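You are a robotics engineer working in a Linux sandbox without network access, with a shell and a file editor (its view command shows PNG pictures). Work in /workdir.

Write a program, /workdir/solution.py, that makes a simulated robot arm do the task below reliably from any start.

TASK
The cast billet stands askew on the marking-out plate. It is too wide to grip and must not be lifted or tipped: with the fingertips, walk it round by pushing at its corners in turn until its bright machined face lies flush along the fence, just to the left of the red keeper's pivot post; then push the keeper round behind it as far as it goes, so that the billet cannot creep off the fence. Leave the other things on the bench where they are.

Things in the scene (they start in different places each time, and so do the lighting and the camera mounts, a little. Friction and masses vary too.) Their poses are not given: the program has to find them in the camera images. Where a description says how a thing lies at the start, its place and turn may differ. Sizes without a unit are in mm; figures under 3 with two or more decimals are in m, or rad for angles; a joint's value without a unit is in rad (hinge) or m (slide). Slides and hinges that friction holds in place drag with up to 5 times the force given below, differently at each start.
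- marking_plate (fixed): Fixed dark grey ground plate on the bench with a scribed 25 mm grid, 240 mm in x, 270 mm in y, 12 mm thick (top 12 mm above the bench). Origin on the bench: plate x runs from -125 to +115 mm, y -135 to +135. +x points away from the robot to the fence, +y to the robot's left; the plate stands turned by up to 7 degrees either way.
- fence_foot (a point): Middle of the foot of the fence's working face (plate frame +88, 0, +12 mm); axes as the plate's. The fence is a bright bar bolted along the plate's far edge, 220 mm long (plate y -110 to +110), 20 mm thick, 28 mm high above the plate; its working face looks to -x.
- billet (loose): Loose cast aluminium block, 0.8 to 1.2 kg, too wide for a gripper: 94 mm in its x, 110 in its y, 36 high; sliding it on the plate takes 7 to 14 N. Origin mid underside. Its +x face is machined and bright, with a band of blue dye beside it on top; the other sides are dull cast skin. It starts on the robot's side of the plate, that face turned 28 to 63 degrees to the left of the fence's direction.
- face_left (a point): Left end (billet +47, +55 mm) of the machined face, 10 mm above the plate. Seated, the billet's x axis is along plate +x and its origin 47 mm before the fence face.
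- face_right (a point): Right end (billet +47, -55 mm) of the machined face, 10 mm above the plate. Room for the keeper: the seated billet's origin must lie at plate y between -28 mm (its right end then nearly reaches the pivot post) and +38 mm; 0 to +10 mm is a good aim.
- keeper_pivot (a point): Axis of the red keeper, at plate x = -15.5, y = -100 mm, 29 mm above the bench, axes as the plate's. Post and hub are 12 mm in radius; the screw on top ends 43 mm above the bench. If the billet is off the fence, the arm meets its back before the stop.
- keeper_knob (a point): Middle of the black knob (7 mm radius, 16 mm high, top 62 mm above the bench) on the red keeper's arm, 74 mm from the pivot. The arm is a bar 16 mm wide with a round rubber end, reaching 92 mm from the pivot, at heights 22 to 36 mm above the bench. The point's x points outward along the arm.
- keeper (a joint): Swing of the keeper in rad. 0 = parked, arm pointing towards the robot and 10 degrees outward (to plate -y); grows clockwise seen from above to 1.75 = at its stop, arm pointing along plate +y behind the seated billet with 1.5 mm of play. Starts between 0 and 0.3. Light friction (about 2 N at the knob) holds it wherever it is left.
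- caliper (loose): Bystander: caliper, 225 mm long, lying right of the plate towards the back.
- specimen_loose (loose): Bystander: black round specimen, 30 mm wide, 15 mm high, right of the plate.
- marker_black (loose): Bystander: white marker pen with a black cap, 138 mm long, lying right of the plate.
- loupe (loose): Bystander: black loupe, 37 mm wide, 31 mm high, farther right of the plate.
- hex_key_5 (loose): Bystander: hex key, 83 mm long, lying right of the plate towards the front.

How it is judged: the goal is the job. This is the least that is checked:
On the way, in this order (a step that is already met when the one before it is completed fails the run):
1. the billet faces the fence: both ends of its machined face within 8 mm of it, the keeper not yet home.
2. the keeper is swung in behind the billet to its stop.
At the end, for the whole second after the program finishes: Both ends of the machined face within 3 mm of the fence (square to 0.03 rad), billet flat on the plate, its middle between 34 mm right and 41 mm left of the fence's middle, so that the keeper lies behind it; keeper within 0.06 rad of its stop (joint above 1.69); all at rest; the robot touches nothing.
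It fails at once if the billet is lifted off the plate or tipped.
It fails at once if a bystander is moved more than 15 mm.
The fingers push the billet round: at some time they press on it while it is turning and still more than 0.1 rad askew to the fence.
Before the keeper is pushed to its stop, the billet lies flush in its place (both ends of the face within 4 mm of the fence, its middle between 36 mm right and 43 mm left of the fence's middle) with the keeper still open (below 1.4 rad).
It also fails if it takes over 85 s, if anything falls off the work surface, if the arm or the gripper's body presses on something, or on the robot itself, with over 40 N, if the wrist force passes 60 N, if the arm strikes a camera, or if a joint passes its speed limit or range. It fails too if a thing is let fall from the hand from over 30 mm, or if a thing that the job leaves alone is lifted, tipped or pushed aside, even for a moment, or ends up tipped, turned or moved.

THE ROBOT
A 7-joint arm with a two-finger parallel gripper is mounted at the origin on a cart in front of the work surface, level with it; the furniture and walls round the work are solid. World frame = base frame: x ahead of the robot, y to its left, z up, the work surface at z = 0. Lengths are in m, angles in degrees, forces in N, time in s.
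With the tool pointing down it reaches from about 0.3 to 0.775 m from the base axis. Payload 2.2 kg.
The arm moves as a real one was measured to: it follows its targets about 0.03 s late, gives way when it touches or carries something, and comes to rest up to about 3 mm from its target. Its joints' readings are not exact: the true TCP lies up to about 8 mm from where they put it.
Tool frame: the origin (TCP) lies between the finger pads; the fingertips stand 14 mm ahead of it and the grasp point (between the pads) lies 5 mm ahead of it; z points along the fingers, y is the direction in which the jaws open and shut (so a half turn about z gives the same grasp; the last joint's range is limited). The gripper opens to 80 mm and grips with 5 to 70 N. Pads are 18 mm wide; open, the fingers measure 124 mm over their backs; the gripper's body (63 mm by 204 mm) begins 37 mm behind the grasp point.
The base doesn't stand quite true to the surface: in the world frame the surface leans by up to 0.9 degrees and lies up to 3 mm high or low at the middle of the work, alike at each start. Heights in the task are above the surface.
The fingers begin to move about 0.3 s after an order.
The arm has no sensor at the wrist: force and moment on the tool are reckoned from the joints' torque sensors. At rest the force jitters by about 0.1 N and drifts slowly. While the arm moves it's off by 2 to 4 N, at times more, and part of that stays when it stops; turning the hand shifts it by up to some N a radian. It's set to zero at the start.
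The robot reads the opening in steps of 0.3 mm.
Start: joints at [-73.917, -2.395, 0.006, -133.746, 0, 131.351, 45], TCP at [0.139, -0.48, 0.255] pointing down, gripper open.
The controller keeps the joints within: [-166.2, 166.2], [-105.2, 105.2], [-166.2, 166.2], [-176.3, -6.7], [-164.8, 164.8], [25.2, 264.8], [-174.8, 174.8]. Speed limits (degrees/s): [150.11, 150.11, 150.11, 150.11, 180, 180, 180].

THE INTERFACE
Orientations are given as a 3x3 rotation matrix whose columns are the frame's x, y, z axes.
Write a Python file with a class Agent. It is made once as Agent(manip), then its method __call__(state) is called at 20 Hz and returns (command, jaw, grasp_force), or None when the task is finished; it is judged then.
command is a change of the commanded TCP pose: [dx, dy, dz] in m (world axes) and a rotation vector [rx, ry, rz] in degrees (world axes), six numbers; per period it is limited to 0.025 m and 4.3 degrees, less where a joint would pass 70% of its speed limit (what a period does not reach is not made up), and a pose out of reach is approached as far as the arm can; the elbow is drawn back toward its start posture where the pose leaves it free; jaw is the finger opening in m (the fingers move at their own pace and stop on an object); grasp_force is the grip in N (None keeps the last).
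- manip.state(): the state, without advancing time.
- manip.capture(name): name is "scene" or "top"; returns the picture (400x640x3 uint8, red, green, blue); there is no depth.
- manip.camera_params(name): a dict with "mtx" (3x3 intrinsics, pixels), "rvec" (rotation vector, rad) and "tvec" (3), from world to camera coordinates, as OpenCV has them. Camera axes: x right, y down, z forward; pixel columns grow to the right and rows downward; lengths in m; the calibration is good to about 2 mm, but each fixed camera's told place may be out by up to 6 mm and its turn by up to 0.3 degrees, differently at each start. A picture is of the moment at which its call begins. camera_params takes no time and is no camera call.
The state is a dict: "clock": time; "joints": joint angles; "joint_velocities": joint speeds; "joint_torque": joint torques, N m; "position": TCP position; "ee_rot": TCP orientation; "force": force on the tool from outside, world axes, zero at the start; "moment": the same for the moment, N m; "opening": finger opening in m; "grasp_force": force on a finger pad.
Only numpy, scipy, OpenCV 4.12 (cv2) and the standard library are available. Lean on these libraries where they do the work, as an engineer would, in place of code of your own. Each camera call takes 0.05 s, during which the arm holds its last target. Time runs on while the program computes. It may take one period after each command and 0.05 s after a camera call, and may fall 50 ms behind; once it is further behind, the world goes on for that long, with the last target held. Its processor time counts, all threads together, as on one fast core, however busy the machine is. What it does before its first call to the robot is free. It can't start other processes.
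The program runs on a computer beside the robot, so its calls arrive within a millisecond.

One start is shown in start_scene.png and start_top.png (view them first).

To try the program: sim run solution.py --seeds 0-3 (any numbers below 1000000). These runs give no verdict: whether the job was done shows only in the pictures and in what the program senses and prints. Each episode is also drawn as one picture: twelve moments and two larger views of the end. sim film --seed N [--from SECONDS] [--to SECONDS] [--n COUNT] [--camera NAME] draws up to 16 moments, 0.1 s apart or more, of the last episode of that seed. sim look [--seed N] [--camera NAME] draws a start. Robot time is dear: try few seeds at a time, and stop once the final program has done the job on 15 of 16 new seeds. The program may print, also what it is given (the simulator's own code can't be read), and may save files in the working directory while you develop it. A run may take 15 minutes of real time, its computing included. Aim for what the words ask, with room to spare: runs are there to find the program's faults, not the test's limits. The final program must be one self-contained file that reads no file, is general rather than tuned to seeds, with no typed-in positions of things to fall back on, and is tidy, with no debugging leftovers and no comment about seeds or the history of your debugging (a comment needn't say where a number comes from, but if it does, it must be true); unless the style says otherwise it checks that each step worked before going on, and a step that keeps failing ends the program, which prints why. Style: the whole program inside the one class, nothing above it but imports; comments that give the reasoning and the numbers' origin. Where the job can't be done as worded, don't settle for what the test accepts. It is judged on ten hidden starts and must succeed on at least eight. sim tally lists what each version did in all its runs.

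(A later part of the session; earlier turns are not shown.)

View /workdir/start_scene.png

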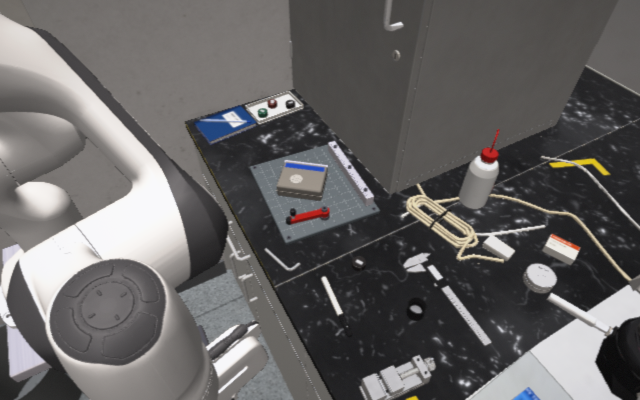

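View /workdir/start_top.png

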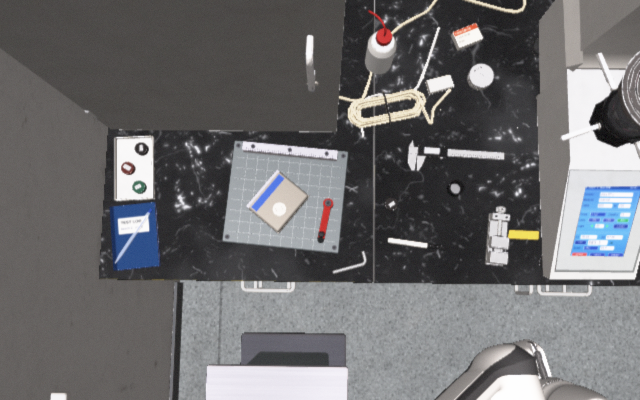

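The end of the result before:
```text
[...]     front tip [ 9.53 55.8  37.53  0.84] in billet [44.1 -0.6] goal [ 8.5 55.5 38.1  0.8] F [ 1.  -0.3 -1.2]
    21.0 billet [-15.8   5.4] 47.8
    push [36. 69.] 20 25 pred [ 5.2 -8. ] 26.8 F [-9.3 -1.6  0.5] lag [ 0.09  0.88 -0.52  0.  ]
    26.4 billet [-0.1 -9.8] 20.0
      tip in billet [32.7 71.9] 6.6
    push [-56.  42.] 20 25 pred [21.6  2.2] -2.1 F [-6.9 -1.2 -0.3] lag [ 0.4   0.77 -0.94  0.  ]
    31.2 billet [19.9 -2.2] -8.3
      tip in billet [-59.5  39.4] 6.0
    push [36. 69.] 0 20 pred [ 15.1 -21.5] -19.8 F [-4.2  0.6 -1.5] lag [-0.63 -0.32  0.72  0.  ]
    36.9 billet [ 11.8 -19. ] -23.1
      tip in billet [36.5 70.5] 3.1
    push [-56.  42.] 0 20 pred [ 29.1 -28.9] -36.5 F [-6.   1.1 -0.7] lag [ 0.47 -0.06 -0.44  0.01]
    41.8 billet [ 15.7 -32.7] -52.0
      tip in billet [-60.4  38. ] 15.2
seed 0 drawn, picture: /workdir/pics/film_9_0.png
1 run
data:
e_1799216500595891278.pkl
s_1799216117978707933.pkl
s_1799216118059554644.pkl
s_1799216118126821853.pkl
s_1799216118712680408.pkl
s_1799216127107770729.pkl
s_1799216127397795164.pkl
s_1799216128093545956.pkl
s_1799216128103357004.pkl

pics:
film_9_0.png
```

```bash
cd /workdir; python3 -c "import matplotlib; print('ok')"; cat > pl.py <<'E'
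import pickle,glob,numpy as np,cv2
log,ev,plate=pickle.load(open(sorted(glob.glob('data/e_*'))[-1],'rb'))
np.set_printoptions(suppress=True,linewidth=200)
last=None
for i,(tag,s,t) in enumerate(log):
    if tag in('top','left','back','front','push') and s['clock']<32 and i%2==0:
        print(tag,round(s['clock'],2),(s['position']*1e3).round(1),(t-s['position']*1e3).round(1),s['force'].round(1))
ims=[cv2.resize(e[3][100:260,200:440],None,fx=3,fy=3,interpolation=cv2.INTER_CUBIC) for e in ev if e[0]=='touch']
cv2.imwrite('t.png',np.vstack([np.hstack(ims[:2]),np.hstack(ims[2:4])])[...,::-1])
E
python3 pl.py
```

View /workdir/pics/film_9_0.png

View /workdir/t.png

```text
top 2.55 [509.2  94.6  93.9] [-0.   0.1 -1.3] [-6.6 -7.  -0.7]
top 2.65 [508.5  92.9  90.5] [ 0.7  1.8 -5.6] [-6.3 -7.4 -0.1]
top 2.75 [507.7  93.2  81.5] [ 1.5  1.5 -1.5] [-8.1 -7.4 -1.2]
top 2.85 [508.1  93.7  77. ] [1.1 1.  3. ] [-8.3 -7.7 -1.6]
top 2.95 [509.8  93.6  79.4] [-0.6  1.1  0.6] [-5.8 -6.2  0.6]
top 3.05 [509.8  93.7  80.5] [-0.6  1.  -0.5] [-5.6 -5.9 -1.2]
top 3.15 [509.4  93.8  79.8] [-0.2  0.9 -0.4] [-6.  -6.9 -2. ]
top 3.25 [509.2  93.5  79.1] [ 0.   1.2 -0.9] [-6.  -7.2 -0.6]
top 3.35 [509.2  93.4  78.5] [-0.   1.4 -1.5] [-6.8 -7.1 -0.3]
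top 3.45 [509.1  93.5  77.3] [ 0.2  1.2 -1.5] [-8.2 -6.8 -0.1]
top 3.55 [509.   93.5  75.8] [ 0.3  1.2 -1.2] [-9.  -5.3 -0.5]
top 3.65 [508.9  93.4  74.6] [ 0.3  1.3 -1.2] [-8.3 -6.4 -1.6]
top 3.75 [508.9  93.4  73.5] [ 0.4  1.3 -1.3] [-8.3 -5.9 -2.3]
top 3.85 [508.8  93.4  72.3] [ 0.5  1.3 -1.3] [-8.3 -7.4 -0.7]
top 3.95 [508.7  93.4  71. ] [ 0.5  1.3 -1.2] [-8.7 -6.7 -0.7]
top 4.05 [508.6  93.4  69.8] [ 0.6  1.3 -1.2] [-8.6 -5.3 -0.8]
top 4.15 [508.5  93.4  68.6] [ 0.7  1.3 -1.2] [-7.8 -5.2 -0.3]
top 4.25 [508.4  93.4  67.4] [ 0.8  1.3 -1.2] [-6.4 -6.  -0.2]
top 4.35 [508.4  93.4  67.1] [ 0.8  1.3 -2.1] [-10.7  -7.1   5.4]
top 4.45 [508.4  93.4  67.1] [ 0.8  1.3 -2.7] [-11.1  -6.9   7.2]
top 4.55 [508.4  93.4  67.1] [ 0.8  1.3 -2.7] [-10.9  -6.9   7.5]
top 4.65 [508.4  93.4  67.1] [ 0.8  1.3 -2.7] [-11.1  -6.9   7.4]
left 6.0 [448.3 161.4  45.9] [1.3 0.7 6.2] [-7.6 -5.1 -3.5]
left 6.1 [450.7 161.3  50.5] [-1.2  0.8  1.6] [-7.4 -4.8 -2.2]
left 6.2 [450.9 161.   54.1] [-1.3  1.2 -1.9] [-6.  -6.7 -0.2]
left 6.3 [449.5 161.   53. ] [ 0.1  1.1 -0.9] [-7.2 -5.8 -1.7]
left 6.4 [449.6 160.6  52.7] [ 0.8  0.6 -0.6] [-6.7 -6.  -0.7]
left 6.5 [450.4 159.1  52.8] [ 0.7  1.2 -0.7] [-7.8 -6.5 -0.1]
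left 6.6 [451.3 157.9  53. ] [ 0.6  1.5 -0.9] [-7.6 -6.5 -0.3]
left 6.7 [452.  157.3  53.1] [ 0.7  1.2 -1. ] [-7.4 -5.  -0.8]
left 6.8 [452.8 156.5  53. ] [ 0.8  1.1 -0.9] [-9.  -5.2 -1.2]
left 6.9 [453.6 155.5  53. ] [ 0.7  1.2 -0.8] [-8.4 -5.1 -0. ]
left 7.0 [454.5 154.6  53. ] [ 0.6  1.3 -0.8] [-9.  -5.5 -1.3]
left 7.1 [455.3 153.7  53. ] [ 0.6  1.2 -0.8] [-9.1 -5.4 -0.9]
left 7.2 [456.1 152.9  52.9] [ 0.7  1.1 -0.8] [-7.9 -4.6 -0.8]
left 7.3 [456.9 152.   52.9] [ 0.6  1.2 -0.8] [-7.1 -6.5 -1.6]
left 7.4 [457.7 151.   52.9] [ 0.6  1.2 -0.8] [-7.1 -6.9 -1.3]
left 7.5 [458.5 150.2  52.9] [ 0.6  1.2 -0.8] [-6.1 -6.7 -1.2]
left 7.6 [459.3 149.3  52.9] [ 0.6  1.2 -0.8] [-5.6 -5.9 -1.6]
left 7.7 [460.1 148.4  52.9] [ 0.6  1.2 -0.8] [-5.8 -5.4 -1.7]
left 7.8 [460.7 147.7  52.9] [ 0.8  1.  -0.7] [-6.9 -3.4 -1.2]
left 7.9 [460.7 147.6  52.9] [ 1.6  0.1 -0.7] [-7.5 -3.4 -0.6]
left 8.0 [461.  147.4  52.9] [ 2.1 -0.6 -0.8] [-8.  -3.3 -0.7]
left 8.1 [462.  146.5  52.9] [ 1.8 -0.5 -0.7] [-7.3 -2.7 -0.5]
left 8.2 [463.1 145.3  52.9] [ 1.6 -0.3 -0.7] [-8.2 -4.1 -0. ]
left 8.3 [463.8 144.5  52.8] [ 1.7 -0.4 -0.7] [-9.4 -4.3  0.6]
left 8.4 [464.5 143.8  52.8] [ 1.8 -0.5 -0.7] [-10.2  -4.4   0.6]
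left 8.5 [465.3 142.8  52.8] [ 1.8 -0.5 -0.7] [-8.8 -4.3  0.4]
left 8.6 [466.1 141.9  52.8] [ 1.7 -0.5 -0.7] [-9.  -4.9 -0.4]
left 8.7 [466.9 141.1  52.8] [ 1.8 -0.5 -0.7] [-9.8 -4.5  0. ]
left 8.8 [467.7 140.2  52.8] [ 1.8 -0.6 -0.7] [-8.9 -4.3 -0.6]
left 8.9 [468.4 139.4  52.8] [ 1.8 -0.6 -0.7] [-9.4 -4.2 -0.6]
left 9.0 [469.2 138.5  52.8] [ 1.8 -0.7 -0.7] [-10.1  -5.2   0.2]
left 9.1 [470.  137.7  52.8] [ 1.8 -0.7 -0.7] [-10.7  -5.6  -0.8]
left 9.2 [470.8 136.8  52.8] [ 1.9 -0.8 -0.6] [-10.   -5.5   0.3]
left 9.3 [471.3 136.3  52.8] [ 1.4 -0.2 -0.6] [-9.8 -5.4  0.9]
left 9.4 [471.3 136.3  52.8] [ 1.3 -0.2 -0.6] [-9.7 -5.1  0.8]
left 9.5 [471.3 136.2  52.8] [ 1.3 -0.2 -0.6] [-9.8 -5.   0.6]
back 11.25 [449.9  41.2  45.8] [0.9 1.8 6.3] [-8.9 -7.4 -4. ]
back 11.35 [452.2  41.8  50.4] [-1.4  1.2  1.7] [-9.  -5.3 -1.3]
back 11.45 [452.   42.2  54.1] [-1.2  0.9 -2. ] [-7.2 -6.5 -0.7]
back 11.55 [450.7  41.9  53.1] [ 0.1  1.1 -0.9] [-7.5 -5.7 -1.3]
back 11.65 [450.7  42.   52.8] [ 1.   1.8 -0.6] [-7.3 -6.1 -0.6]
back 11.75 [451.7  43.   53.2] [ 0.9  1.6 -1.1] [-6.7 -6.9 -0.8]
back 11.85 [452.8  43.7  53.2] [ 0.7  1.7 -1.1] [-6.3 -6.9 -1.6]
back 11.95 [453.7  44.3  52.9] [ 0.7  1.9 -0.8] [-5.2 -6.5 -1.5]
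back 12.05 [454.6  45.1  52.9] [ 0.7  1.9 -0.8] [-6.6 -7.3 -2.1]
back 12.15 [455.5  45.9  53. ] [ 0.6  1.9 -0.9] [-5.9 -7.1 -1.4]
back 12.25 [456.4  46.6  53. ] [ 0.7  2.  -0.9] [-7.5 -6.1 -1.2]
back 12.35 [457.3  47.4  53. ] [ 0.7  1.9 -0.8] [-8.4 -5.3 -0.2]
back 12.45 [458.2  48.3  53. ] [ 0.7  1.9 -0.8] [-8.2 -6.  -1.1]
back 12.55 [459.1  49.1  53. ] [ 0.7  1.9 -0.9] [-6.8 -6.  -0.5]
back 12.65 [460.   49.8  53. ] [ 0.7  1.9 -0.9] [-6.9 -5.9 -0.8]
back 12.75 [460.9  50.7  53. ] [ 0.7  1.9 -0.9] [-7.1 -5.5 -0.3]
back 12.85 [461.8  51.5  53. ] [ 0.7  1.9 -0.8] [-6.4 -5.9 -0.4]
back 12.95 [462.7  52.3  53. ] [ 0.7  1.9 -0.9] [-6.5 -7.5 -0.4]
back 13.05 [463.6  53.   53. ] [ 0.7  1.9 -0.9] [-6.  -7.3 -0.3]
back 13.15 [464.5  53.8  53. ] [ 0.7  1.9 -0.8] [-6.3 -6.8 -0.4]
back 13.25 [465.4  54.6  53. ] [ 0.7  1.9 -0.8] [-7.7 -7.5 -1. ]
back 13.35 [466.1  55.3  52.9] [ 0.9  2.  -0.8] [-10.2  -9.3   1.2]
back 13.45 [466.2  55.4  52.9] [ 1.7  2.8 -0.8] [-11.8  -9.    0.9]
back 13.55 [466.3  55.5  52.9] [ 1.6  2.7 -0.8] [-11.8  -8.5   0.9]
back 13.65 [466.3  55.5  52.9] [ 1.6  2.7 -0.8] [-11.7  -8.9   0.9]
back 13.75 [466.3  55.5  52.9] [ 1.6  2.6 -0.8] [-11.6  -9.    1. ]
front 15.6 [567.6 145.4  46.4] [0.  1.  5.7] [-6.9 -7.2 -2.4]
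front 15.7 [568.9 145.7  53.2] [-1.3  0.7 -1.1] [-5.7 -4.9  1.2]
front 15.8 [568.3 145.6  54.2] [-0.7  0.9 -2. ] [-6.6 -5.5 -1.3]
front 15.9 [567.1 145.2  52.4] [ 0.1  0.8 -0.2] [-8.6 -5.3 -1. ]
front 16.0 [567.  144.6  52. ] [-0.7  0.6  0.2] [-8.2 -4.8 -0.4]
front 16.1 [566.4 143.8  51.5] [-1.   0.6  0.6] [-7.9 -5.  -0.8]
front 16.2 [565.4 143.1  51.5] [-1.   0.5  0.7] [-7.6 -6.  -0.9]
front 16.3 [564.5 142.3  51.7] [-0.9  0.5  0.4] [-8.2 -6.1 -0.2]
front 16.4 [563.6 141.5  51.7] [-0.9  0.5  0.4] [-9.1 -6.5 -0.4]
front 16.5 [562.7 140.7  51.6] [-0.9  0.5  0.5] [-6.9 -5.8 -1.1]
front 16.6 [561.8 140.   51.6] [-0.9  0.5  0.5] [-6.9 -5.5 -0.9]
front 16.7 [560.9 139.2  51.6] [-0.9  0.4  0.5] [-8.2 -5.3 -1.3]
front 16.8 [560.  138.5  51.7] [-0.9  0.4  0.5] [-7.4 -5.9 -2.5]
front 16.9 [559.1 137.7  51.6] [-0.9  0.4  0.5] [-6.3 -6.9 -1.1]
front 17.0 [558.2 136.8  51.6] [-0.9  0.4  0.5] [-6.7 -7.9 -1.3]
front 17.1 [557.3 136.   51.6] [-0.9  0.4  0.5] [-6.7 -6.6 -0.1]
front 17.2 [556.4 135.3  51.6] [-0.9  0.4  0.5] [-7.3 -6.5 -0.9]
front 17.3 [555.5 134.5  51.6] [-0.9  0.4  0.5] [-7.  -7.  -1.1]
front 17.4 [554.6 133.7  51.6] [-0.9  0.4  0.5] [-7.3 -8.2 -1.3]
front 17.5 [553.7 132.9  51.6] [-0.9  0.4  0.5] [-8.  -9.9 -2. ]
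front 17.6 [552.8 132.1  51.6] [-0.9  0.4  0.5] [-8.8 -8.5 -3.6]
front 17.7 [551.9 131.3  51.6] [-0.9  0.4  0.5] [-9.  -7.5 -2.8]
front 17.8 [551.  130.5  51.6] [-0.9  0.4  0.5] [-9.2 -6.1 -1.7]
front 17.9 [550.3 129.9  51.7] [-1.1  0.2  0.4] [-7.3 -4.8 -3.5]
front 18.0 [550.2 129.8  51.7] [-1.9 -0.5  0.5] [-5.9 -4.6 -2.2]
front 18.1 [549.3 129.3  51.6] [-1.9 -0.8  0.5] [-5.5 -4.5 -1.4]
front 18.2 [548.2 128.4  51.6] [-1.7 -0.7  0.5] [-6.  -5.  -2.8]
front 18.3 [547.3 127.5  51.6] [-1.7 -0.6  0.5] [-4.9 -5.8 -2.4]
front 18.4 [546.4 126.8  51.6] [-1.7 -0.7  0.5] [-5.4 -6.6 -2.2]
front 18.5 [545.5 126.   51.6] [-1.7 -0.7  0.5] [-5.3 -6.2 -0.8]
front 18.6 [544.6 125.2  51.6] [-1.7 -0.7  0.6] [-5.  -6.1 -1.3]
front 18.7 [543.7 124.4  51.5] [-1.7 -0.7  0.6] [-5.9 -5.4 -2.1]
front 18.8 [542.8 123.7  51.5] [-1.3 -0.3  0.6] [-6.5 -5.  -2.3]
front 18.9 [542.6 123.5  51.5] [-1.1 -0.1  0.6] [-5.9 -5.6 -2.5]
front 19.0 [542.6 123.5  51.5] [-1.1 -0.1  0.6] [-5.8 -5.8 -2.4]
push 22.65 [484.2 162.7  53.7] [-0.3  0.7 -1.5] [-7.2 -7.6 -1.7]
push 22.75 [483.7 162.2  52.5] [ 1.3 -0.  -0.4] [-6.6 -6.6 -2.6]
push 22.85 [485.1 160.4  52.8] [ 1.8 -0.4 -0.7] [-7.9 -5.5 -0.6]
push 22.95 [487.9 157.1  53.3] [ 1.3  0.1 -1.1] [-7.1 -6.7 -0. ]
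push 23.05 [490.3 154.   52.9] [ 1.1  0.7 -0.8] [-8.3 -8.7  0. ]
push 23.15 [491.8 153.   52.8] [ 1.2 -0.1 -0.7] [-8.2 -6.4 -1. ]
push 23.25 [492.3 152.7  52.8] [ 1.3 -0.5 -0.7] [-9.4 -5.2 -0.6]
push 23.35 [494.1 152.2  52.9] [ 3.4 -0.4 -0.7] [-9.2 -4.2 -1.3]
push 23.45 [498.8 150.7  52.8] [ 2.6  0.4 -0.7] [-9.5 -3.7 -0.3]
push 23.55 [503.5 149.5  52.8] [ 1.9  0.9 -0.7] [-7.9 -5.4 -0.2]
push 23.65 [507.  148.8  52.8] [ 2.2  0.7 -0.7] [-10.5  -6.3   0.5]
push 23.75 [510.6 148.1  52.8] [ 2.5  0.5 -0.7] [-9.7 -4.2 -1.3]
push 23.85 [514.6 147.1  52.8] [ 2.4  0.4 -0.7] [-8.2 -4.2 -1.5]
push 23.95 [518.6 145.9  52.8] [ 2.2  0.4 -0.7] [-9.6 -2.9 -1.8]
push 24.05 [522.3 144.6  52.8] [ 2.2  0.4 -0.7] [-7.7 -4.  -2.9]
push 24.15 [526.  143.3  52.8] [ 2.2  0.3 -0.7] [-8.  -2.9 -0.1]
push 24.25 [529.8 141.8  52.8] [ 2.2  0.3 -0.7] [-7.5 -2.9  0.2]
push 24.35 [533.4 140.2  52.8] [ 2.2  0.2 -0.7] [-7.  -4.4 -0.2]
push 24.45 [537.  138.6  52.8] [ 2.1  0.1 -0.7] [-10.6  -4.   -1.1]
push 24.55 [540.3 137.1  52.7] [ 0.7  0.8 -0.6] [-8.9 -1.2 -0.4]
push 24.65 [540.8 136.9  52.6] [ 0.2  0.9 -0.5] [-8.8 -1.6  0.6]
push 24.75 [540.8 136.9  52.6] [ 0.2  0.9 -0.5] [-9.3 -1.6  0.5]
back 24.85 [540.4 138.4  52.6] [-1.4  5.  -0.5] [-7.8 -5.2 -0.3]
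back 24.95 [538.1 146.   52.4] [-1.2  3.1 -0.2] [-8.  -4.5 -0.9]
push 27.75 [446.9  83.6  53.6] [-0.1  0.8 -1.5] [-8.3 -4.4 -1.3]
push 27.85 [446.6  83.4  52.7] [ 1.7  1.3 -0.6] [-9.9 -4.3 -0.7]
push 27.95 [449.3  83.9  53.2] [ 1.9  1.5 -1.1] [-9.4 -5.1 -0.4]
push 28.05 [453.   84.7  53.3] [ 1.7  1.5 -1.2] [-7.9 -3.6 -0.8]
push 28.15 [456.6  85.6  52.9] [ 1.4  1.4 -0.8] [-7.6 -3.1 -1.3]
push 28.25 [459.3  86.2  52.8] [ 1.   1.3 -0.7] [-9.4 -3.7 -0.5]
push 28.35 [459.7  86.6  52.9] [ 1.4  1.2 -0.8] [-9.  -4.  -0.6]
push 28.45 [460.7  87.5  52.9] [ 3.1  3.3 -0.8] [-9.6 -3.1 -2. ]
push 28.55 [463.9  90.7  52.9] [ 2.5  3.1 -0.8] [-9.3 -5.8 -0.5]
push 28.65 [467.2  94.2  52.9] [ 2.   2.4 -0.8] [-6.8 -2.3  1.5]
push 28.75 [469.7  96.8  53. ] [ 2.3  2.6 -0.9] [-9.2 -2.9  1.5]
push 28.85 [472.5  99.4  53. ] [ 2.5  2.7 -0.9] [-10.2  -2.4  -0.9]
push 28.95 [475.6 102.1  53.1] [ 2.5  2.5 -1. ] [-9.  -4.7  1. ]
push 29.05 [478.7 104.7  53.1] [ 2.4  2.4 -1. ] [-9.1 -3.6 -0.6]
push 29.15 [481.8 107.2  53.2] [ 2.5  2.4 -1.1] [-9.5 -4.8  0.4]
push 29.25 [485.  109.5  53.2] [ 2.5  2.3 -1.1] [-8.7 -4.  -0. ]
push 29.35 [488.4 111.8  53.2] [ 2.5  2.2 -1.1] [-9.5 -2.6  2.2]
push 29.45 [491.7 114.   53.3] [ 2.5  2.2 -1.2] [-8.7 -3.   0.3]
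push 29.55 [495.2 116.   53.3] [ 2.6  2.1 -1.2] [-10.9  -0.8   1.1]
push 29.65 [498.4 117.9  53.3] [ 1.1  1.2 -1.2] [-7.1 -2.7 -1.2]
push 29.75 [499.  118.4  53.1] [ 0.5  0.7 -0.9] [-6.8 -1.4 -0.3]
push 29.85 [499.  118.4  53.1] [ 0.5  0.7 -0.9] [-6.9 -1.2 -0.3]
back 29.95 [497.6 118.5  52.4] [-4.   1.5 -0.3] [-4.6 -1.5 -0.5]
back 30.05 [490.3 119.6  50.8] [-2.6  1.4  1.4] [-5.7 -3.6 -1.4]
Traceback (most recent call last):
  File "<string>", line 1, in <module>
    import matplotlib; print('ok')
    ^^^^^^^^^^^^^^^^^
ModuleNotFoundError: No module named 'matplotlib'
```

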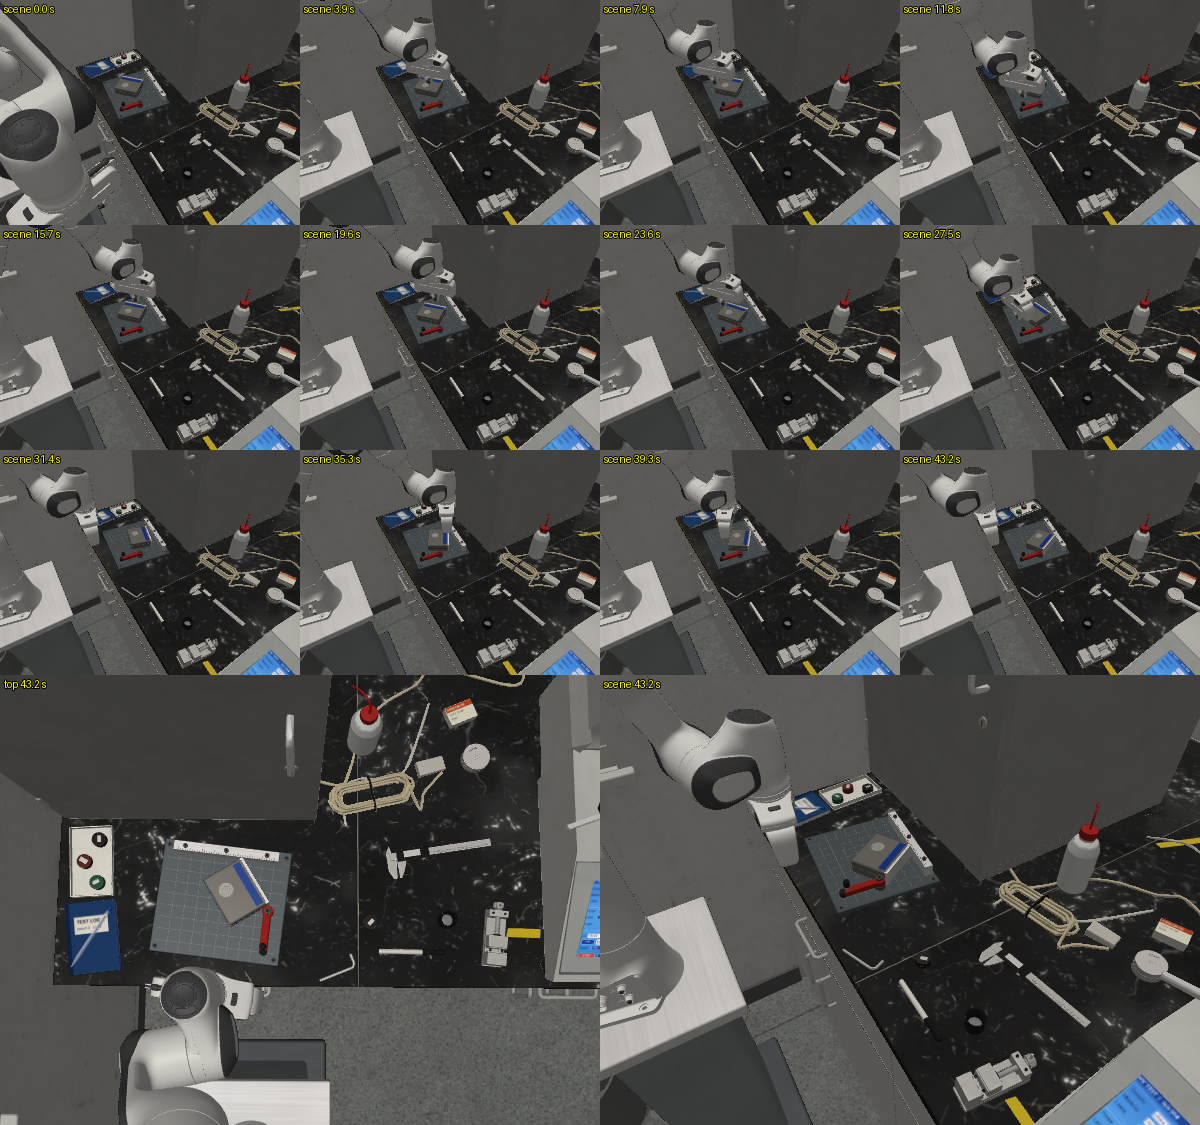

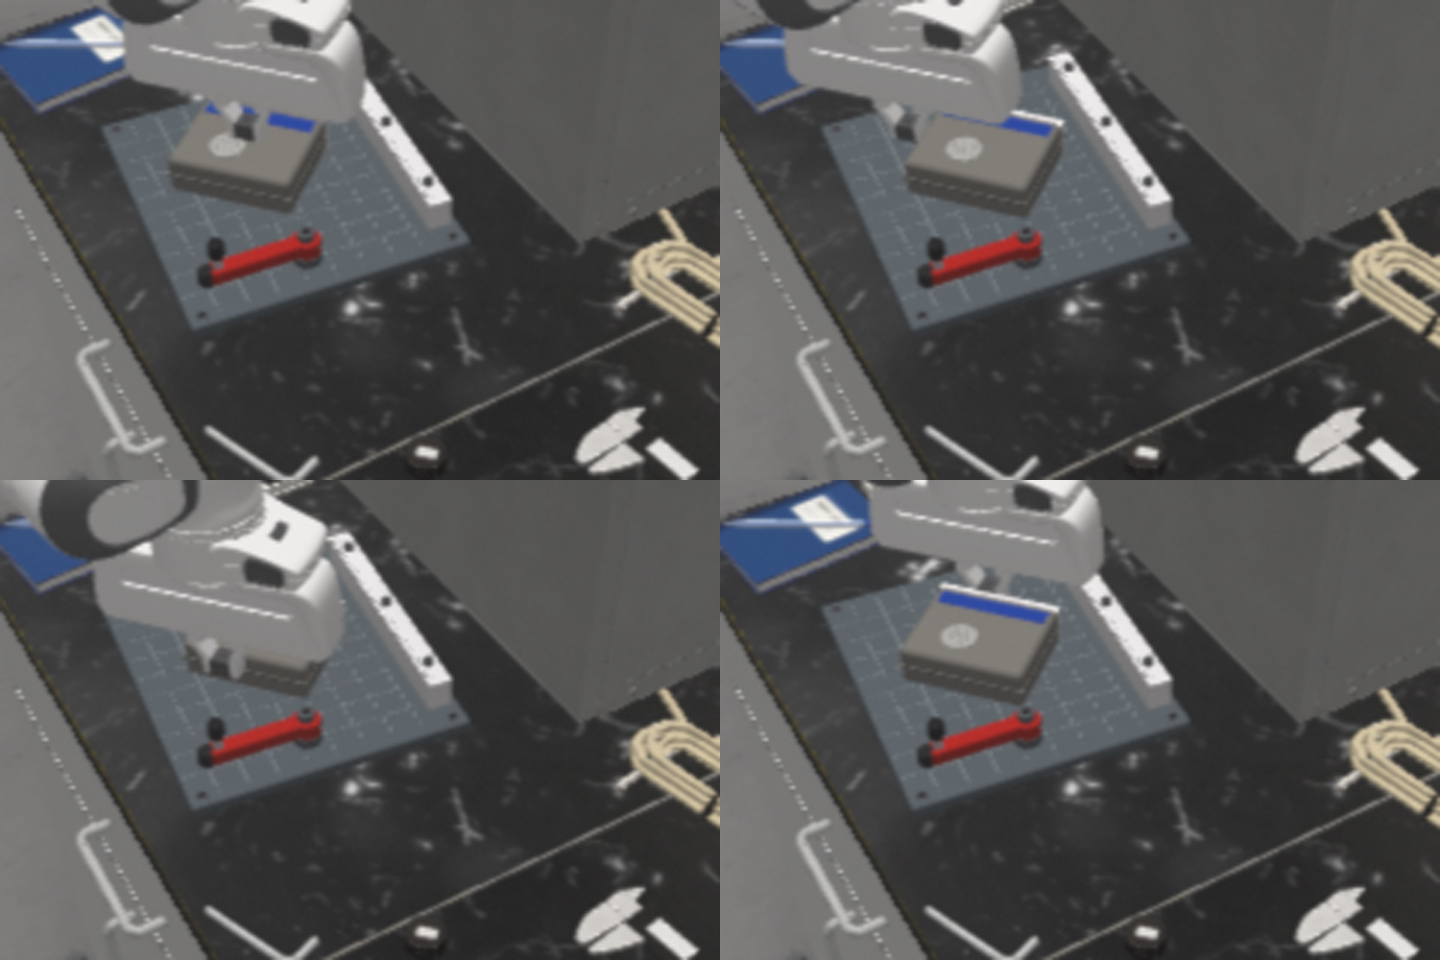

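```bash
cd /workdir; cat > solution.py <<'E'
import itertools

import cv2
import numpy as np
from scipy.ndimage import gaussian_filter1d
from scipy.optimize import least_squares
from scipy.spatial.transform import Rotation


class Agent:
    """Walks the billet round to the fence by its corners, then closes the keeper.

    The job is one generator that yields a command per period:
      1. find plate, billet and keeper in the top camera;
      2. touch the billet's top to learn the true height of the fingertips;
      3. plan, push at one corner, draw back and look, until the billet is nearly square;
      4. push both back corners until the fence stops the billet, and look;
      5. push the keeper's knob round until its stop is felt, and look.

    Units are mm, rad, N and s. Places are in the plate's frame, heights above the bench.
    A pose is (x, y, yaw); a hand pose is (x, y, z, yaw) of the point between the fingertips.
    """

    RATE = 20

    # Sizes from the task description.
    PLATE_TOP, FENCE_TOP, BILLET_TOP = 12.0, 40.0, 48.0
    FENCE_X = 88.0
    BILLET_HALF = np.array([47.0, 55.0])
    PIVOT = np.array([-15.5, -100.0])
    KNOB_ARM, KNOB_RADIUS = 74.0, 7.0
    KEEPER_PARKED = np.radians(190)  # heading of the keeper's arm at swing 0
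    KEEPER_STOP = 1.75
    AIM_Y = 5.0  # middle of the advised 0 to +10
    TIP_AHEAD = 14.0  # fingertips ahead of the TCP

    # Measured in rectified top pictures, in the billet's frame.
    BAND_X, BAND_HALF = 28.0, (8.0, 49.0)
    DISC = np.array([-16.0, 12.0])  # white spot on the billet's top

    # Half size of the shut fingertips along tool x and y, estimated from touches on the billet.
    FINGER_HALF = np.array([9.5, 15.0])
    # Friction moment over friction force of the sliding billet. An evenly loaded 94 x 110
    # base gives 39, and trial pushes gave 35 to 42.
    FRICTION_RADIUS = 40.0

    # Fingertip heights. The gripper's body begins 46 above the tips, so at PUSH_Z (half way
    # up the billet) it passes 14 over the knob.
    PUSH_Z = 30.0
    KNOB_Z = 44.0  # over the keeper's arm (36), beside the knob (46 to 62)
    TRAVEL_Z = 85.0  # over the knob, the tallest thing on the plate

    # A cabinet stands close behind the plate, so hand and wrist (this half size, seen from
    # above) stay 10 short of the plate's far edge.
    HAND_HALF = np.array([50.0, 102.0])
    HAND_MAX_X = 105.0

    # The force reading wanders by several N in motion; sliding the billet takes up to 14 N.
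    BUMP_FORCE = 25.0

    def __init__(self, manip):
        self.manip = manip
        self.camera = manip.camera_params("top")
        self.state = manip.state()
        # Commands are increments, so the commanded pose is tracked here.
        self.target = self.state["position"] * 1e3
        self.target_rot = Rotation.from_matrix(self.state["ee_rot"])
        self.goal = None  # the same, as a hand pose
        self.jaw = 0.0
        self.plate = self.billet = self.swing = None
        # Where the joints put the fingertips, less where the camera would see them. Camera
        # (6 mm, 0.3 degrees) and joint readings (8 mm) make a spread of about 6 at first.
        self.offset = np.zeros(3)
        self.offset_cov = np.eye(2) * 6.0**2
        self.pushes = self.list_pushes()
        self.job = self.run()

    def __call__(self, state):
        self.state = state
        try:
            return next(self.job), self.jaw * 1e-3, 20.0
        except StopIteration:
            print("Done: the billet is flush along the fence and the keeper is at its stop.")
        except RuntimeError as reason:
            print(f"Stopped at {state['clock']:.1f} s: {reason}.")
        return None

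    # ------------------------------------------------------------------ the job

    def run(self):
        self.find_plate()
        self.observe()
        self.goal = self.hand()
        yield from self.touch_top()
        yield from self.walk_round()
        yield from self.seat_billet()
        yield from self.close_keeper()

    def touch_top(self):
        """Learn the height error (joints 8, bench 3, its lean 2) on the billet's flat top."""
        yield from self.move([*self.billet[:2], self.TRAVEL_Z, 0], speed=250)
        yield from self.move([*self.billet[:2], self.BILLET_TOP + 18, 0], speed=50)
        if not (yield from self.press([0, 0, -1], 36, force=7, speed=14)):
            raise RuntimeError("the billet's top was not felt where it was seen")
        self.offset[2] = self.hand()[2] - self.BILLET_TOP
        self.goal[2] -= self.offset[2]
        yield from self.rise()

    def walk_round(self):
        """Push corner after corner until a straight push can finish the seating."""
        corner = -1
        for _ in range(8):  # about 6 s each; more would leave no time for the rest
            if self.lined_up():
                return
            choice = self.plan(corner)
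            corner = self.pushes["corner"][choice]
            yield from self.push_corner(choice)
        if not self.lined_up():
            raise RuntimeError("the billet would not come round square to the fence")

    def push_corner(self, choice):
        """Push with the shut fingertips, the hand turning with the billet.

        The flat of the fingers then stays on the billet's side, which holds the billet to the
        planned turn even if its friction is not quite as modelled.
        """
        finger, inward, twist = (self.pushes[k][choice] for k in ("finger", "inward", "twist"))
        before = self.billet

        def beside(pose, gap=0.0):
            return np.array([*self.place(pose, finger - gap * inward), self.PUSH_Z, pose[2]])

        self.jaw = 0.0
        yield from self.set_down(beside(before, self.standoff(self.turn(inward, before[2]))))
        yield from self.move(beside(before), speed=30)
        # About 35 mm/s at the fingers keeps the sliding quasi-static, as the model assumes.
        travel = np.linalg.norm(twist[:2] + twist[2] * self.turn(finger, np.pi / 2))
        poses = self.advance(before, self.ramp(travel / 35 + 0.2)[:, None] * twist)
        yield from self.follow([beside(pose) for pose in poses], self.BUMP_FORCE)
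        yield from self.hold(0.2)
        contact = self.hand()
        yield from self.back_off(self.turn(inward, self.goal[3]))
        yield from self.look()
        self.learn_offset(contact, inward, before)

    def seat_billet(self):
        """Push both back corners with the open fingers, square to the fence, until it stops."""
        reach = self.BILLET_HALF[0] + self.FINGER_HALF[0]
        seated_x = self.FENCE_X - self.BILLET_HALF[0]
        forward = np.array([1.0, 0.0])
        for _ in range(3):
            before = self.billet
            x, y, skew = before
            self.jaw = 56.0  # tips from 28 to 43 either side, on a back of 55 either side
            gap = self.standoff(forward)
            yield from self.set_down(
                [x - reach - gap - self.BILLET_HALF[1] * abs(skew), y, self.PUSH_Z, 0])
            unloaded = self.state["force"]
            yield from self.move([seated_x - reach - gap, y, self.PUSH_Z, 0], speed=35)
            # 24 N is well over the sliding force, so only the fence can give it.
            felt = yield from self.press([1, 0, 0], 2 * gap + 6, 24, speed=10, zero=unloaded)
            contact = self.hand()
            yield from self.back_off(forward)
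            self.jaw = 0.0
            yield from self.look()
            if felt and self.seated():
                self.learn_offset(contact, forward, before)
                return
        raise RuntimeError("the billet would not lie flush in its place at the fence")

    def close_keeper(self):
        """Push the knob along its circle with the flat of the shut fingertips."""

        def behind_knob(swing, gap=0.0):
            heading = self.KEEPER_PARKED - swing
            spot = [self.KNOB_ARM, self.KNOB_RADIUS + self.FINGER_HALF[0] + gap]
            return np.array([*self.PIVOT + self.turn(spot, heading), self.KNOB_Z,
                             heading - np.pi / 2])

        forward = np.array([1.0, 0.0])  # the knob's direction of travel at the stop
        for _ in range(3):
            start = self.swing
            gap = self.standoff(self.turn(forward, behind_knob(start)[3]))
            yield from self.set_down(behind_knob(start, gap))
            # The last 0.12 rad (9 mm) are made slowly, by feel.
            near = self.KEEPER_STOP - 0.12
            if start < near:
                yield from self.move(behind_knob(start), speed=30)
                swings = start + (near - start) * self.ramp((near - start) / 0.5 + 0.3)
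                yield from self.follow([behind_knob(s) for s in swings], self.BUMP_FORCE)
            # The hinge drags with up to 10 N at the knob, so 15 N means the stop.
            felt = yield from self.press([1, 0, 0], 20 + gap, force=15, speed=10)
            yield from self.back_off(forward)
            yield from self.look()
            if not self.seated():
                raise RuntimeError("the billet left the fence while the keeper was closed")
            if felt and self.swing > self.KEEPER_STOP - 0.05:
                return
        raise RuntimeError("the keeper would not go round to its stop")

    def lined_up(self):
        return abs(self.billet[2]) < np.radians(5) and abs(self.billet[1] - self.AIM_Y) < 12

    def seated(self):
        """Both ends of the face at the fence, and room for the keeper (y from -28 to +38)."""
        ends = self.place(self.billet, self.BILLET_HALF * [[1, 1], [1, -1]])
        return (np.abs(self.FENCE_X - ends[:, 0]).max() < 2.5 and abs(self.billet[2]) < 0.025
                and -28 < self.billet[1] < 38)

    # ------------------------------------------------------------------ hand-to-camera offset

    def standoff(self, direction):
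        """Gap at which the fingers can safely come down beside a thing."""
        return 7 + 2.5 * np.sqrt(direction @ self.offset_cov @ direction)

    def learn_offset(self, contact, inward, before):
        """Kalman update of the offset from the hand pose at the end of a push.

        The fingers then lay on the side that the camera has just measured, so any apparent
        gap or overlap there is offset along that side's normal.
        """
        normal = self.turn(inward, self.billet[2])
        extent = np.abs(self.turn(normal, -contact[3])) @ self.FINGER_HALF
        overlap = (self.local(self.billet, contact[:2]) @ inward
                   + np.abs(inward) @ self.BILLET_HALF + extent)
        spread = normal @ self.offset_cov @ normal + 1.5**2
        moved = np.linalg.norm(self.billet[:2] - before[:2]) > 1.5
        # A push that fell short only gives a bound; a wild value means the fingers slid off.
        if abs(overlap) > 4 * np.sqrt(spread) or not (moved or overlap > 0):
            return
        gain = self.offset_cov @ normal / spread
        self.offset[:2] += gain * overlap
        self.goal[:2] -= gain * overlap
        if moved:
            self.offset_cov -= np.outer(gain, gain) * spread
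        self.offset_cov += np.eye(2) * 0.5**2  # the joints' error changes with the posture

    # ------------------------------------------------------------------ planning the pushes

    def list_pushes(self):
        """All candidate pushes, in the billet's frame; the machined face is never pushed.

        A slowly pushed block moves along the force and turns by lever / FRICTION_RADIUS^2 per
        mm (ellipsoidal limit surface). The fingers' middle is 15 from the corner, so they
        still meet the side with the worst offset, and the force leans at most 20 degrees
        from the normal, so they do not slip.
        """
        rows = []
        for inward, end, lean, length in itertools.product(
                np.array([[0.0, -1.0], [1.0, 0.0], [0.0, 1.0]]), (1, -1),
                np.radians([-20, -10, 0, 10, 20]), (3, 5, 8, 11, 15, 19, 24, 30, 36)):
            toward_corner = end * np.abs(inward[::-1]) - inward
            point = toward_corner * self.BILLET_HALF - 15 * end * np.abs(inward[::-1])
            force = self.turn(inward, lean)
            lever = point[0] * force[1] - point[1] * force[0]
            twist = length * np.array([*force, lever / self.FRICTION_RADIUS**2])
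            if abs(twist[2]) < np.radians(36):
                corner = 2 * (toward_corner[0] > 0) + (toward_corner[1] > 0)
                rows.append((corner, inward, point - inward * self.FINGER_HALF, twist))
        return dict(zip(("corner", "inward", "finger", "twist"), map(np.array, zip(*rows))))

    def advance(self, pose, twist):
        """Pose after moving with a twist that is constant in the body's own frame."""
        angle = twist[..., 2]
        chord = twist[..., :2] * np.sinc(angle / (2 * np.pi))[..., None]
        xy = pose[..., :2] + self.turn(chord, pose[..., 2] + angle / 2)
        return np.concatenate([xy, (pose[..., 2] + angle)[..., None]], axis=-1)

    def keeper_points(self):
        """Centres along the keeper's arm; discs of radius 12 round them cover hub and arm."""
        along = np.linspace(0, 84, 5)[:, None] * [1, 0]
        return self.PIVOT + self.turn(along, self.KEEPER_PARKED - self.swing)

    def billet_clearance(self, pose):
        """Distance of the billet from the keeper, the fence and the plate's edges."""
        cos, sin = np.abs(np.cos(pose[..., 2])), np.abs(np.sin(pose[..., 2]))
        half_x, half_y = self.BILLET_HALF
        reach_x, reach_y = half_x * cos + half_y * sin, half_x * sin + half_y * cos
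        room = np.minimum(self.FENCE_X - pose[..., 0], pose[..., 0] + 135) - reach_x
        room = np.minimum(room, 145 - pose[..., 1] - reach_y)  # a corner may overhang by 10
        for point in self.keeper_points():
            outside = np.maximum(np.abs(self.local(pose, point)) - self.BILLET_HALF, 0)
            room = np.minimum(room, np.hypot(outside[..., 0], outside[..., 1]) - 12)
        return room

    def hand_clearance(self, pose, finger):
        """Distance of the hand from its forward limit and of the fingers from the keeper."""
        xy = self.place(pose, finger)
        reach = (self.HAND_HALF[0] * np.abs(np.cos(pose[..., 2]))
                 + self.HAND_HALF[1] * np.abs(np.sin(pose[..., 2])))
        room = self.HAND_MAX_X - xy[..., 0] - reach
        for x, y in self.keeper_points():
            # 12 for the keeper, 24 for the fingers at their widest and 8 to spare
            room = np.minimum(room, np.hypot(xy[..., 0] - x, xy[..., 1] - y) - 44)
        return room

    def plan(self, last_corner):
        """First push of the cheapest sequence of up to three (beam search).

        A push costs 1, more if it turns far (less predictable), comes near something or
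        repeats a corner; skew and sideways error left at the end cost as their squares.
        """
        finger, inward, twist, corner = (
            self.pushes[k] for k in ("finger", "inward", "twist", "corner"))
        doubt = np.sqrt(np.linalg.eigvalsh(self.offset_cov)[-1])
        poses, spent, last = self.billet[None], np.zeros(1), np.array([last_corner])
        first, best, choice = None, np.inf, None
        for depth in range(3):
            start = poses[:, None]
            middle, end = self.advance(start, twist / 2), self.advance(start, twist)
            room = np.minimum(self.billet_clearance(middle), self.billet_clearance(end))
            margin = 8 + (1.5 * doubt if depth == 0 else 0)
            cost = (spent[:, None] + 1 + (twist[:, 2] / 0.8)**2 + (last[:, None] == corner)
                    + (np.maximum(margin - room, 0) / 3)**2)
            hand_room = np.minimum(self.hand_clearance(start, finger - 15 * inward),
                                   self.hand_clearance(end, finger))
            cost[hand_room < 0] = np.inf
            if depth == 0 and self.offset_cov[1, 1] > 4**2:
                # Prefer to open at a side: that measures the sideways offset.
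                cost += 2 * np.abs(inward[:, 0])
            total = cost + (end[..., 2] / np.radians(3))**2 + ((end[..., 1] - self.AIM_Y) / 6)**2
            parent, push = np.unravel_index(np.argsort(total, axis=None)[:200], total.shape)
            first = push if depth == 0 else first[parent]
            if total[parent[0], push[0]] < best:
                best, choice = total[parent[0], push[0]], first[0]
            poses, spent, last = end[parent, push], cost[parent, push], corner[push]
        if choice is None:
            raise RuntimeError("no corner of the billet can be reached safely")
        return choice

    # ------------------------------------------------------------------ seeing

    def look(self):
        """Draw back to the arm's inner reach, out of the top camera's view, and measure."""
        yield from self.rise()
        spot = self.local(self.plate, np.array([325.0, self.plate[1]]))
        yield from self.move([*spot, self.TRAVEL_Z + 20, 0])
        self.observe()

    def observe(self):
        """Billet pose and keeper swing, from the mean of two pictures to lessen the noise."""
        picture = self.picture()
        self.billet = self.find_billet(picture)
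        self.swing = self.find_keeper(picture)
        print(f"{self.state['clock']:5.1f} s: billet at ({self.billet[0]:.1f}, "
              f"{self.billet[1]:.1f}) mm, {np.degrees(self.billet[2]):.1f} degrees askew; "
              f"keeper at {self.swing:.2f} rad")

    def picture(self):
        return np.mean([self.manip.capture("top") for _ in range(2)], axis=0, dtype=np.float32)

    def find_plate(self):
        """The plate is the 240 x 270 rectangle that is lighter than the bench."""
        grey = self.picture().mean(axis=2)
        grid = self.grid((300, 800), (-450, 450), 2)  # all that the arm can reach ahead
        view = self.sample(grey, grid, self.PLATE_TOP)
        found = []
        for level in range(40, 220, 10):  # the lighting varies, so try every threshold
            mask = (view > level).astype(np.uint8)
            mask = cv2.morphologyEx(mask, cv2.MORPH_CLOSE, np.ones((3, 3)))
            mask = cv2.morphologyEx(mask, cv2.MORPH_OPEN, np.ones((7, 7)))  # specks, cords
            for outline in cv2.findContours(mask, cv2.RETR_EXTERNAL, cv2.CHAIN_APPROX_SIMPLE)[0]:
                centre, (depth, width), angle = cv2.minAreaRect(outline)
                if angle > 45:
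                    depth, width, angle = width, depth, angle - 90
                misfit = abs(2 * depth - 240) + abs(2 * width - 270)
                if misfit < 30:
                    found.append((misfit, *grid[0, 0] + 2 * np.array(centre), np.radians(angle)))
        if not found:
            raise RuntimeError("the marking-out plate is not to be seen")
        pose = np.array(min(found)[1:])
        pose[:2] = self.place(pose, [5, 0])  # the origin lies 5 beyond the plate's middle
        # The fence hides the plate's far edge; its own long edges stand in for that.
        edges = (self.sides((-5, 0), (120, 135), self.PLATE_TOP)[1:]
                 + self.sides((self.FENCE_X + 10, 0), (10, 110), self.FENCE_TOP)[::2])
        self.plate = self.fit_edges(grey, pose, edges)

    def find_billet(self, picture):
        """The blue band gives the pose; the white spot tells which way round it is."""
        blue = picture[..., 2] - picture[..., 0]
        grid = self.grid((-140, 110), (-150, 150), 1)
        view = self.sample(blue, self.place(self.plate, grid), self.BILLET_TOP)
        mask = (view > (view.max() + np.median(view)) / 2).astype(np.uint8)
        outlines = cv2.findContours(mask, cv2.RETR_EXTERNAL, cv2.CHAIN_APPROX_SIMPLE)[0]
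        if not outlines:
            raise RuntimeError("the billet's blue band is not to be seen")
        centre, size, angle = cv2.minAreaRect(max(outlines, key=cv2.contourArea))
        if np.abs(np.sort(size) - 2 * np.array(self.BAND_HALF)).max() > 10:
            raise RuntimeError("the billet's blue band is not to be seen whole")
        yaw = self.plate[2] + np.radians(angle + 90 * (size[0] > size[1]))
        band = self.place(self.plate, grid[0, 0] + centre)
        poses = np.array([[*band - self.turn([self.BAND_X, 0], a), a] for a in (yaw, yaw + np.pi)])
        spot = self.place(poses[:, None], self.DISC + self.grid((-8, 8), (-8, 8), 2).reshape(-1, 2))
        light = self.sample(picture.mean(axis=2), spot, self.BILLET_TOP).mean(axis=1)
        pose = self.fit_edges(blue, poses[light.argmax()],
                              self.sides((self.BAND_X, 0), self.BAND_HALF, self.BILLET_TOP))
        skew = (pose[2] - self.plate[2] + np.pi) % (2 * np.pi) - np.pi
        return np.array([*self.local(self.plate, pose[:2]), skew])

    def find_keeper(self, picture):
        """The swing is the mean angle of the red about the pivot, between hub and knob."""
        red = picture[..., 0] - picture[..., 1:].mean(axis=2)
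        swings, radii = np.meshgrid(np.arange(-0.5, 2.25, 0.01), np.arange(30.0, 62.0))
        points = self.PIVOT + self.turn(radii[..., None] * [1, 0], self.KEEPER_PARKED - swings)
        # Top (36) and one flank of the arm are seen, so the red is centred a little lower.
        view = self.sample(red, self.place(self.plate, points), 32.0)
        if view.max() < 50:
            raise RuntimeError("the red keeper is not to be seen")
        return np.average(swings, weights=np.clip(view / view.max() - 0.35, 0, 0.3))

    def sides(self, centre, half, height):
        """The +x, +y, -x and -y sides of a rectangle, each as (points, outward normal, height)."""
        result = []
        for normal in np.array([[1, 0], [0, 1], [-1, 0], [0, -1]]):
            along = np.abs(normal[::-1])
            end = along @ half - 4  # the corners are blurred
            points = centre + normal * half + np.arange(-end, end + 1, 2)[:, None] * along
            result.append((points, normal, height))
        return result

    def fit_edges(self, image, pose, edges):
        """Refine a world pose so that its edges lie on the image's light-to-dark steps.

        A pixel is over 2 mm; hundreds of sub-pixel edge points give a fraction of that.
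        """
        for reach in (7, 5):
            across = np.arange(-reach, reach + 0.1, 0.5)
            seen = []
            for points, normal, height in edges:
                rays = self.place(pose, points[:, None] + across[:, None] * normal)
                fall = -gaussian_filter1d(self.sample(image, rays, height), 2, order=1,
                                          mode="nearest")
                weight = np.maximum(fall - 0.6 * fall.max(axis=1, keepdims=True), 0) + 1e-9
                shift = weight @ across / weight.sum(axis=1)
                seen.append(self.place(pose, points + shift[:, None] * normal))

            def misfit(trial):
                return np.concatenate([(self.local(trial, xy) - points) @ normal
                                       for xy, (points, normal, _) in zip(seen, edges)])

            pose = least_squares(misfit, pose, loss="soft_l1", f_scale=0.7, x_scale=[1, 1, 0.01]).x
        return pose

    def sample(self, image, xy, height):
        """Image values at a 2-D array of world points that lie at one height."""
        points = np.dstack([xy, np.full(xy.shape[:2], height)]) * 1e-3
        seen = points @ cv2.Rodrigues(self.camera["rvec"])[0].T + self.camera["tvec"]
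        pixels = (seen / seen[..., 2:]) @ self.camera["mtx"][:2].T
        return cv2.remap(image, pixels.astype(np.float32), None, cv2.INTER_LINEAR)

    # ------------------------------------------------------------------ moving

    def hand(self):
        """The measured hand pose."""
        axes = self.state["ee_rot"]
        tip = self.state["position"] * 1e3 + self.TIP_AHEAD * axes[:, 2]
        place = np.array([*self.local(self.plate, tip[:2]), tip[2]]) - self.offset
        return np.array([*place, np.arctan2(axes[1, 0], axes[0, 0]) - self.plate[2]])

    def command(self, goal):
        """The increment that takes the commanded pose to a hand pose, fingers down."""
        self.goal = np.array(goal, dtype=float)
        tip = self.goal[:3] + self.offset
        target = np.array([*self.place(self.plate, tip[:2]), tip[2] + self.TIP_AHEAD])
        target_rot = Rotation.from_euler("xz", [np.pi, self.goal[3] + self.plate[2]])
        step = np.r_[(target - self.target) * 1e-3,
                     (target_rot * self.target_rot.inv()).as_rotvec(degrees=True)]
        self.target, self.target_rot = target, target_rot
        return step

    def follow(self, path, force, zero=None):
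        """Run through hand poses; stop and return True if the force changes by `force`."""
        zero = self.state["force"] if zero is None else zero
        for goal in path:
            yield self.command(goal)
            if np.linalg.norm(self.state["force"] - zero) > force:
                return True
        return False

    def move(self, goal, speed=200.0):
        """A straight move at a mean speed; on meeting something, go back and give up."""
        start, change = self.goal, np.asarray(goal) - self.goal
        distance = np.linalg.norm(change[:3])
        # The ramp peaks at 1.57 times the mean, which leaves 0.8 rad/s under the turn limit
        # of 1.5. The root term limits acceleration: the arm rings after a sharp stop.
        seconds = max(distance / speed, abs(change[3]) / 0.8, np.sqrt(distance / 200))
        path = start + self.ramp(seconds)[:, None] * change
        if (yield from self.follow(path, self.BUMP_FORCE)):
            way_back = self.goal + self.ramp(seconds)[:, None] * (start - self.goal)
            yield from self.follow(way_back, np.inf)
            raise RuntimeError("the hand met something unexpected")

    def press(self, direction, distance, force, speed, zero=None):
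        """Creep along until the force rises; return whether it did.

        The arm gives about 1 mm for 4.5 N, so 10 mm/s adds only some 2 N a period.
        """
        yield from self.hold(0.25)
        steps = np.arange(0, distance, speed / self.RATE)[:, None]
        felt = yield from self.follow(self.goal + steps * [*direction, 0], force, zero)
        yield from self.hold(0.15)
        return felt

    def set_down(self, goal):
        """Travel over everything to a hand pose and come down on it, slowly at the last."""
        x, y, _, yaw = goal
        yield from self.move([x, y, self.TRAVEL_Z, yaw])
        yield from self.move(goal, speed=60)

    def back_off(self, pushed):
        """Leave a thing sideways first: rising while pressing on it would lift its edge."""
        yield from self.move(self.goal - [*14 * pushed, 0, 0], speed=50, guarded=False)

    def rise(self):
        yield from self.move([*self.goal[:2], self.TRAVEL_Z, self.goal[3]])

    def hold(self, seconds):
        for _ in range(round(seconds * self.RATE)):
            yield np.zeros(6)

    def ramp(self, seconds):
        """A smooth rise to 1, one value per period."""
        count = int(seconds * self.RATE) + 1
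        return (1 - np.cos(np.pi * np.arange(1, count + 1) / count)) / 2

    # ------------------------------------------------------------------ plane geometry

    @staticmethod
    def turn(vector, angle):
        x, y = np.moveaxis(np.asarray(vector, dtype=float), -1, 0)
        cos, sin = np.cos(angle), np.sin(angle)
        return np.stack([cos * x - sin * y, sin * x + cos * y], axis=-1)

    def place(self, pose, point):
        """From a pose's own frame to the frame that the pose is given in."""
        return self.turn(point, pose[..., 2]) + pose[..., :2]

    def local(self, pose, point):
        """The reverse of place."""
        return self.turn(point - pose[..., :2], -pose[..., 2])

    @staticmethod
    def grid(x_range, y_range, step):
        return np.dstack(np.meshgrid(np.arange(*x_range, step, dtype=float),
                                     np.arange(*y_range, step, dtype=float)))
E
python3 - <<'E'
s=open('/workdir/solution.py').read()
s=s.replace('''        yield from self.move(self.goal - [*14 * pushed, 0, 0], speed=50, guarded=False)
''','''        path = self.goal - self.ramp(0.4)[:, None] * [*14 * pushed, 0, 0]
        yield from self.follow(path, np.inf)
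''')
open('/workdir/solution.py','w').write(s)
E
cat > off.py <<'E'
import pickle,glob,time,numpy as np,io,contextlib,collections
from solution import Agent
class M:
    def __init__(s,d):s.d=d
    def capture(s,n):return s.d[n][0]
    def camera_params(s,n):return s.d[n][1]
    def state(s):return s.d['st']
for f in sorted(glob.glob('data/s_*')):
    a=Agent(M(pickle.load(open(f,'rb'))));t=time.time();a.find_plate();a.observe();t1=time.time();a.plan(-1);print('   ',a.plate.round(3),round(t1-t,2),round(time.time()-t1,2))
rng=np.random.default_rng(0);N=collections.Counter();mc=[]
for i in range(150):
    a.billet=np.array([rng.uniform(-50,-3),rng.uniform(5,62),np.radians(rng.uniform(8,70))]);a.swing=rng.uniform(0,.3)
    a.offset_cov=np.eye(2)*36;c=-1;tr=[np.r_[a.billet[:2],np.degrees(a.billet[2])].round()];m=99;n=0
    e=rng.normal(0,5,2)
    try:
      while not a.lined_up() and n<9:
        k=a.plan(c);c=a.pushes['corner'][k];tw=a.pushes['twist'][k].copy();nn=a.turn(a.pushes['inward'][k],a.billet[2])
        fg=a.pushes['finger'][k];L=np.linalg.norm(tw[:2]+tw[2]*a.turn(fg,np.pi/2))
        tw*=max(0,1+(e@nn+rng.normal(0,1))/L);tw[2]*=1+rng.normal(0,.1)
        a.billet=a.advance(a.billet,tw);m=min(m,a.billet_clearance(a.billet));n+=1
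        nn=a.turn(a.pushes['inward'][k],a.billet[2]);P=a.offset_cov;g=P@nn/(nn@P@nn+2.25);e-=g*(e@nn);a.offset_cov=P-np.outer(g,nn@P)+np.eye(2)*.25
        tr+=[c,np.r_[a.billet[:2],np.degrees(a.billet[2])].round()]
    except RuntimeError as x:n=-1
    N[n]+=1;mc.append(m)
    if i<8 or n>4 or n<0 or m<2:print(n,round(m),*tr)
print(N,np.sort(mc)[:10])
E
python3 off.py
```

```text
  0.0 s: billet at (-20.2, 23.2) mm, 48.4 degrees askew; keeper at 0.14 rad
    [ 5.2648e+02  6.9234e+01 -1.2100e-01] 0.26 0.19
  0.0 s: billet at (-44.6, 42.0) mm, 23.6 degrees askew; keeper at 0.15 rad
    [5.28665e+02 4.18730e+01 1.05000e-01] 0.19 0.22
  0.0 s: billet at (-28.0, 33.3) mm, 21.9 degrees askew; keeper at 0.23 rad
    [ 5.48633e+02 -8.83530e+01  1.70000e-02] 0.18 0.21
  0.0 s: billet at (-33.3, 28.6) mm, 35.9 degrees askew; keeper at 0.06 rad
    [ 5.49039e+02  6.19850e+01 -1.00000e-01] 0.17 0.2
  0.0 s: billet at (-24.5, 22.0) mm, 12.6 degrees askew; keeper at 0.00 rad
    [ 5.1347e+02 -3.9418e+01 -5.7000e-02] 0.17 0.21
  0.0 s: billet at (-7.8, 46.5) mm, 18.0 degrees askew; keeper at 0.27 rad
    [ 5.23856e+02 -6.84790e+01 -1.09000e-01] 0.18 0.22
  0.0 s: billet at (-36.5, 9.8) mm, 65.7 degrees askew; keeper at 0.22 rad
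    [ 5.16239e+02  7.57460e+01 -6.20000e-02] 0.18 0.21
  0.0 s: billet at (-32.6, 57.7) mm, 61.3 degrees askew; keeper at 0.18 rad
    [ 5.34655e+02  8.99880e+01 -2.80000e-02] 0.19 0.21
1 39 [-20.  20.  11.] 3 [-21.   6.  -2.]
3 23 [-24.  58.  59.] 3 [-9. 40. 41.] 3 [ 1.  7. 14.] 1 [18.  3.  0.]
2 17 [-49.  12.  50.] 3 [-34.  -2.  23.] 1 [-24.   5.  -1.]
1 39 [-18.  27.  16.] 3 [-18.   9.   3.]
3 9 [-6. 25. 43.] 3 [ 6.  4. 16.] 1 [21.  5. -9.] 0 [30.  6.  2.]
3 16 [-13.  19.  62.] 3 [ 5.  6. 28.] 1 [12. 11. 14.] 3 [16.  4.  2.]
3 31 [-46.  38.  27.] 3 [-42.   4.   5.] 1 [-36.   5.  -6.] 0 [-31.   5.   0.]
2 30 [-27.  29.  46.] 3 [-15.  11.  17.] 1 [7. 7. 0.]
5 16 [-6. 48. 61.] 3 [-2. 47. 53.] 1 [ 3. 56. 34.] 3 [ 9. 27. 11.] 1 [10. 23. 15.] 3 [10.  4.  4.]
5 14 [-7. 56. 58.] 3 [-1. 54. 49.] 3 [ 1. 53. 45.] 1 [ 3. 57. 37.] 3 [12. 40. 15.] 3 [ 4.  5. -1.]
Counter({2: 68, 3: 40, 1: 36, 4: 4, 5: 2}) [ 9.25431021 12.55332614 12.97984247 13.37258859 13.88720261 14.59506844
 14.87872784 15.02017281 15.07962029 15.19618236]
```

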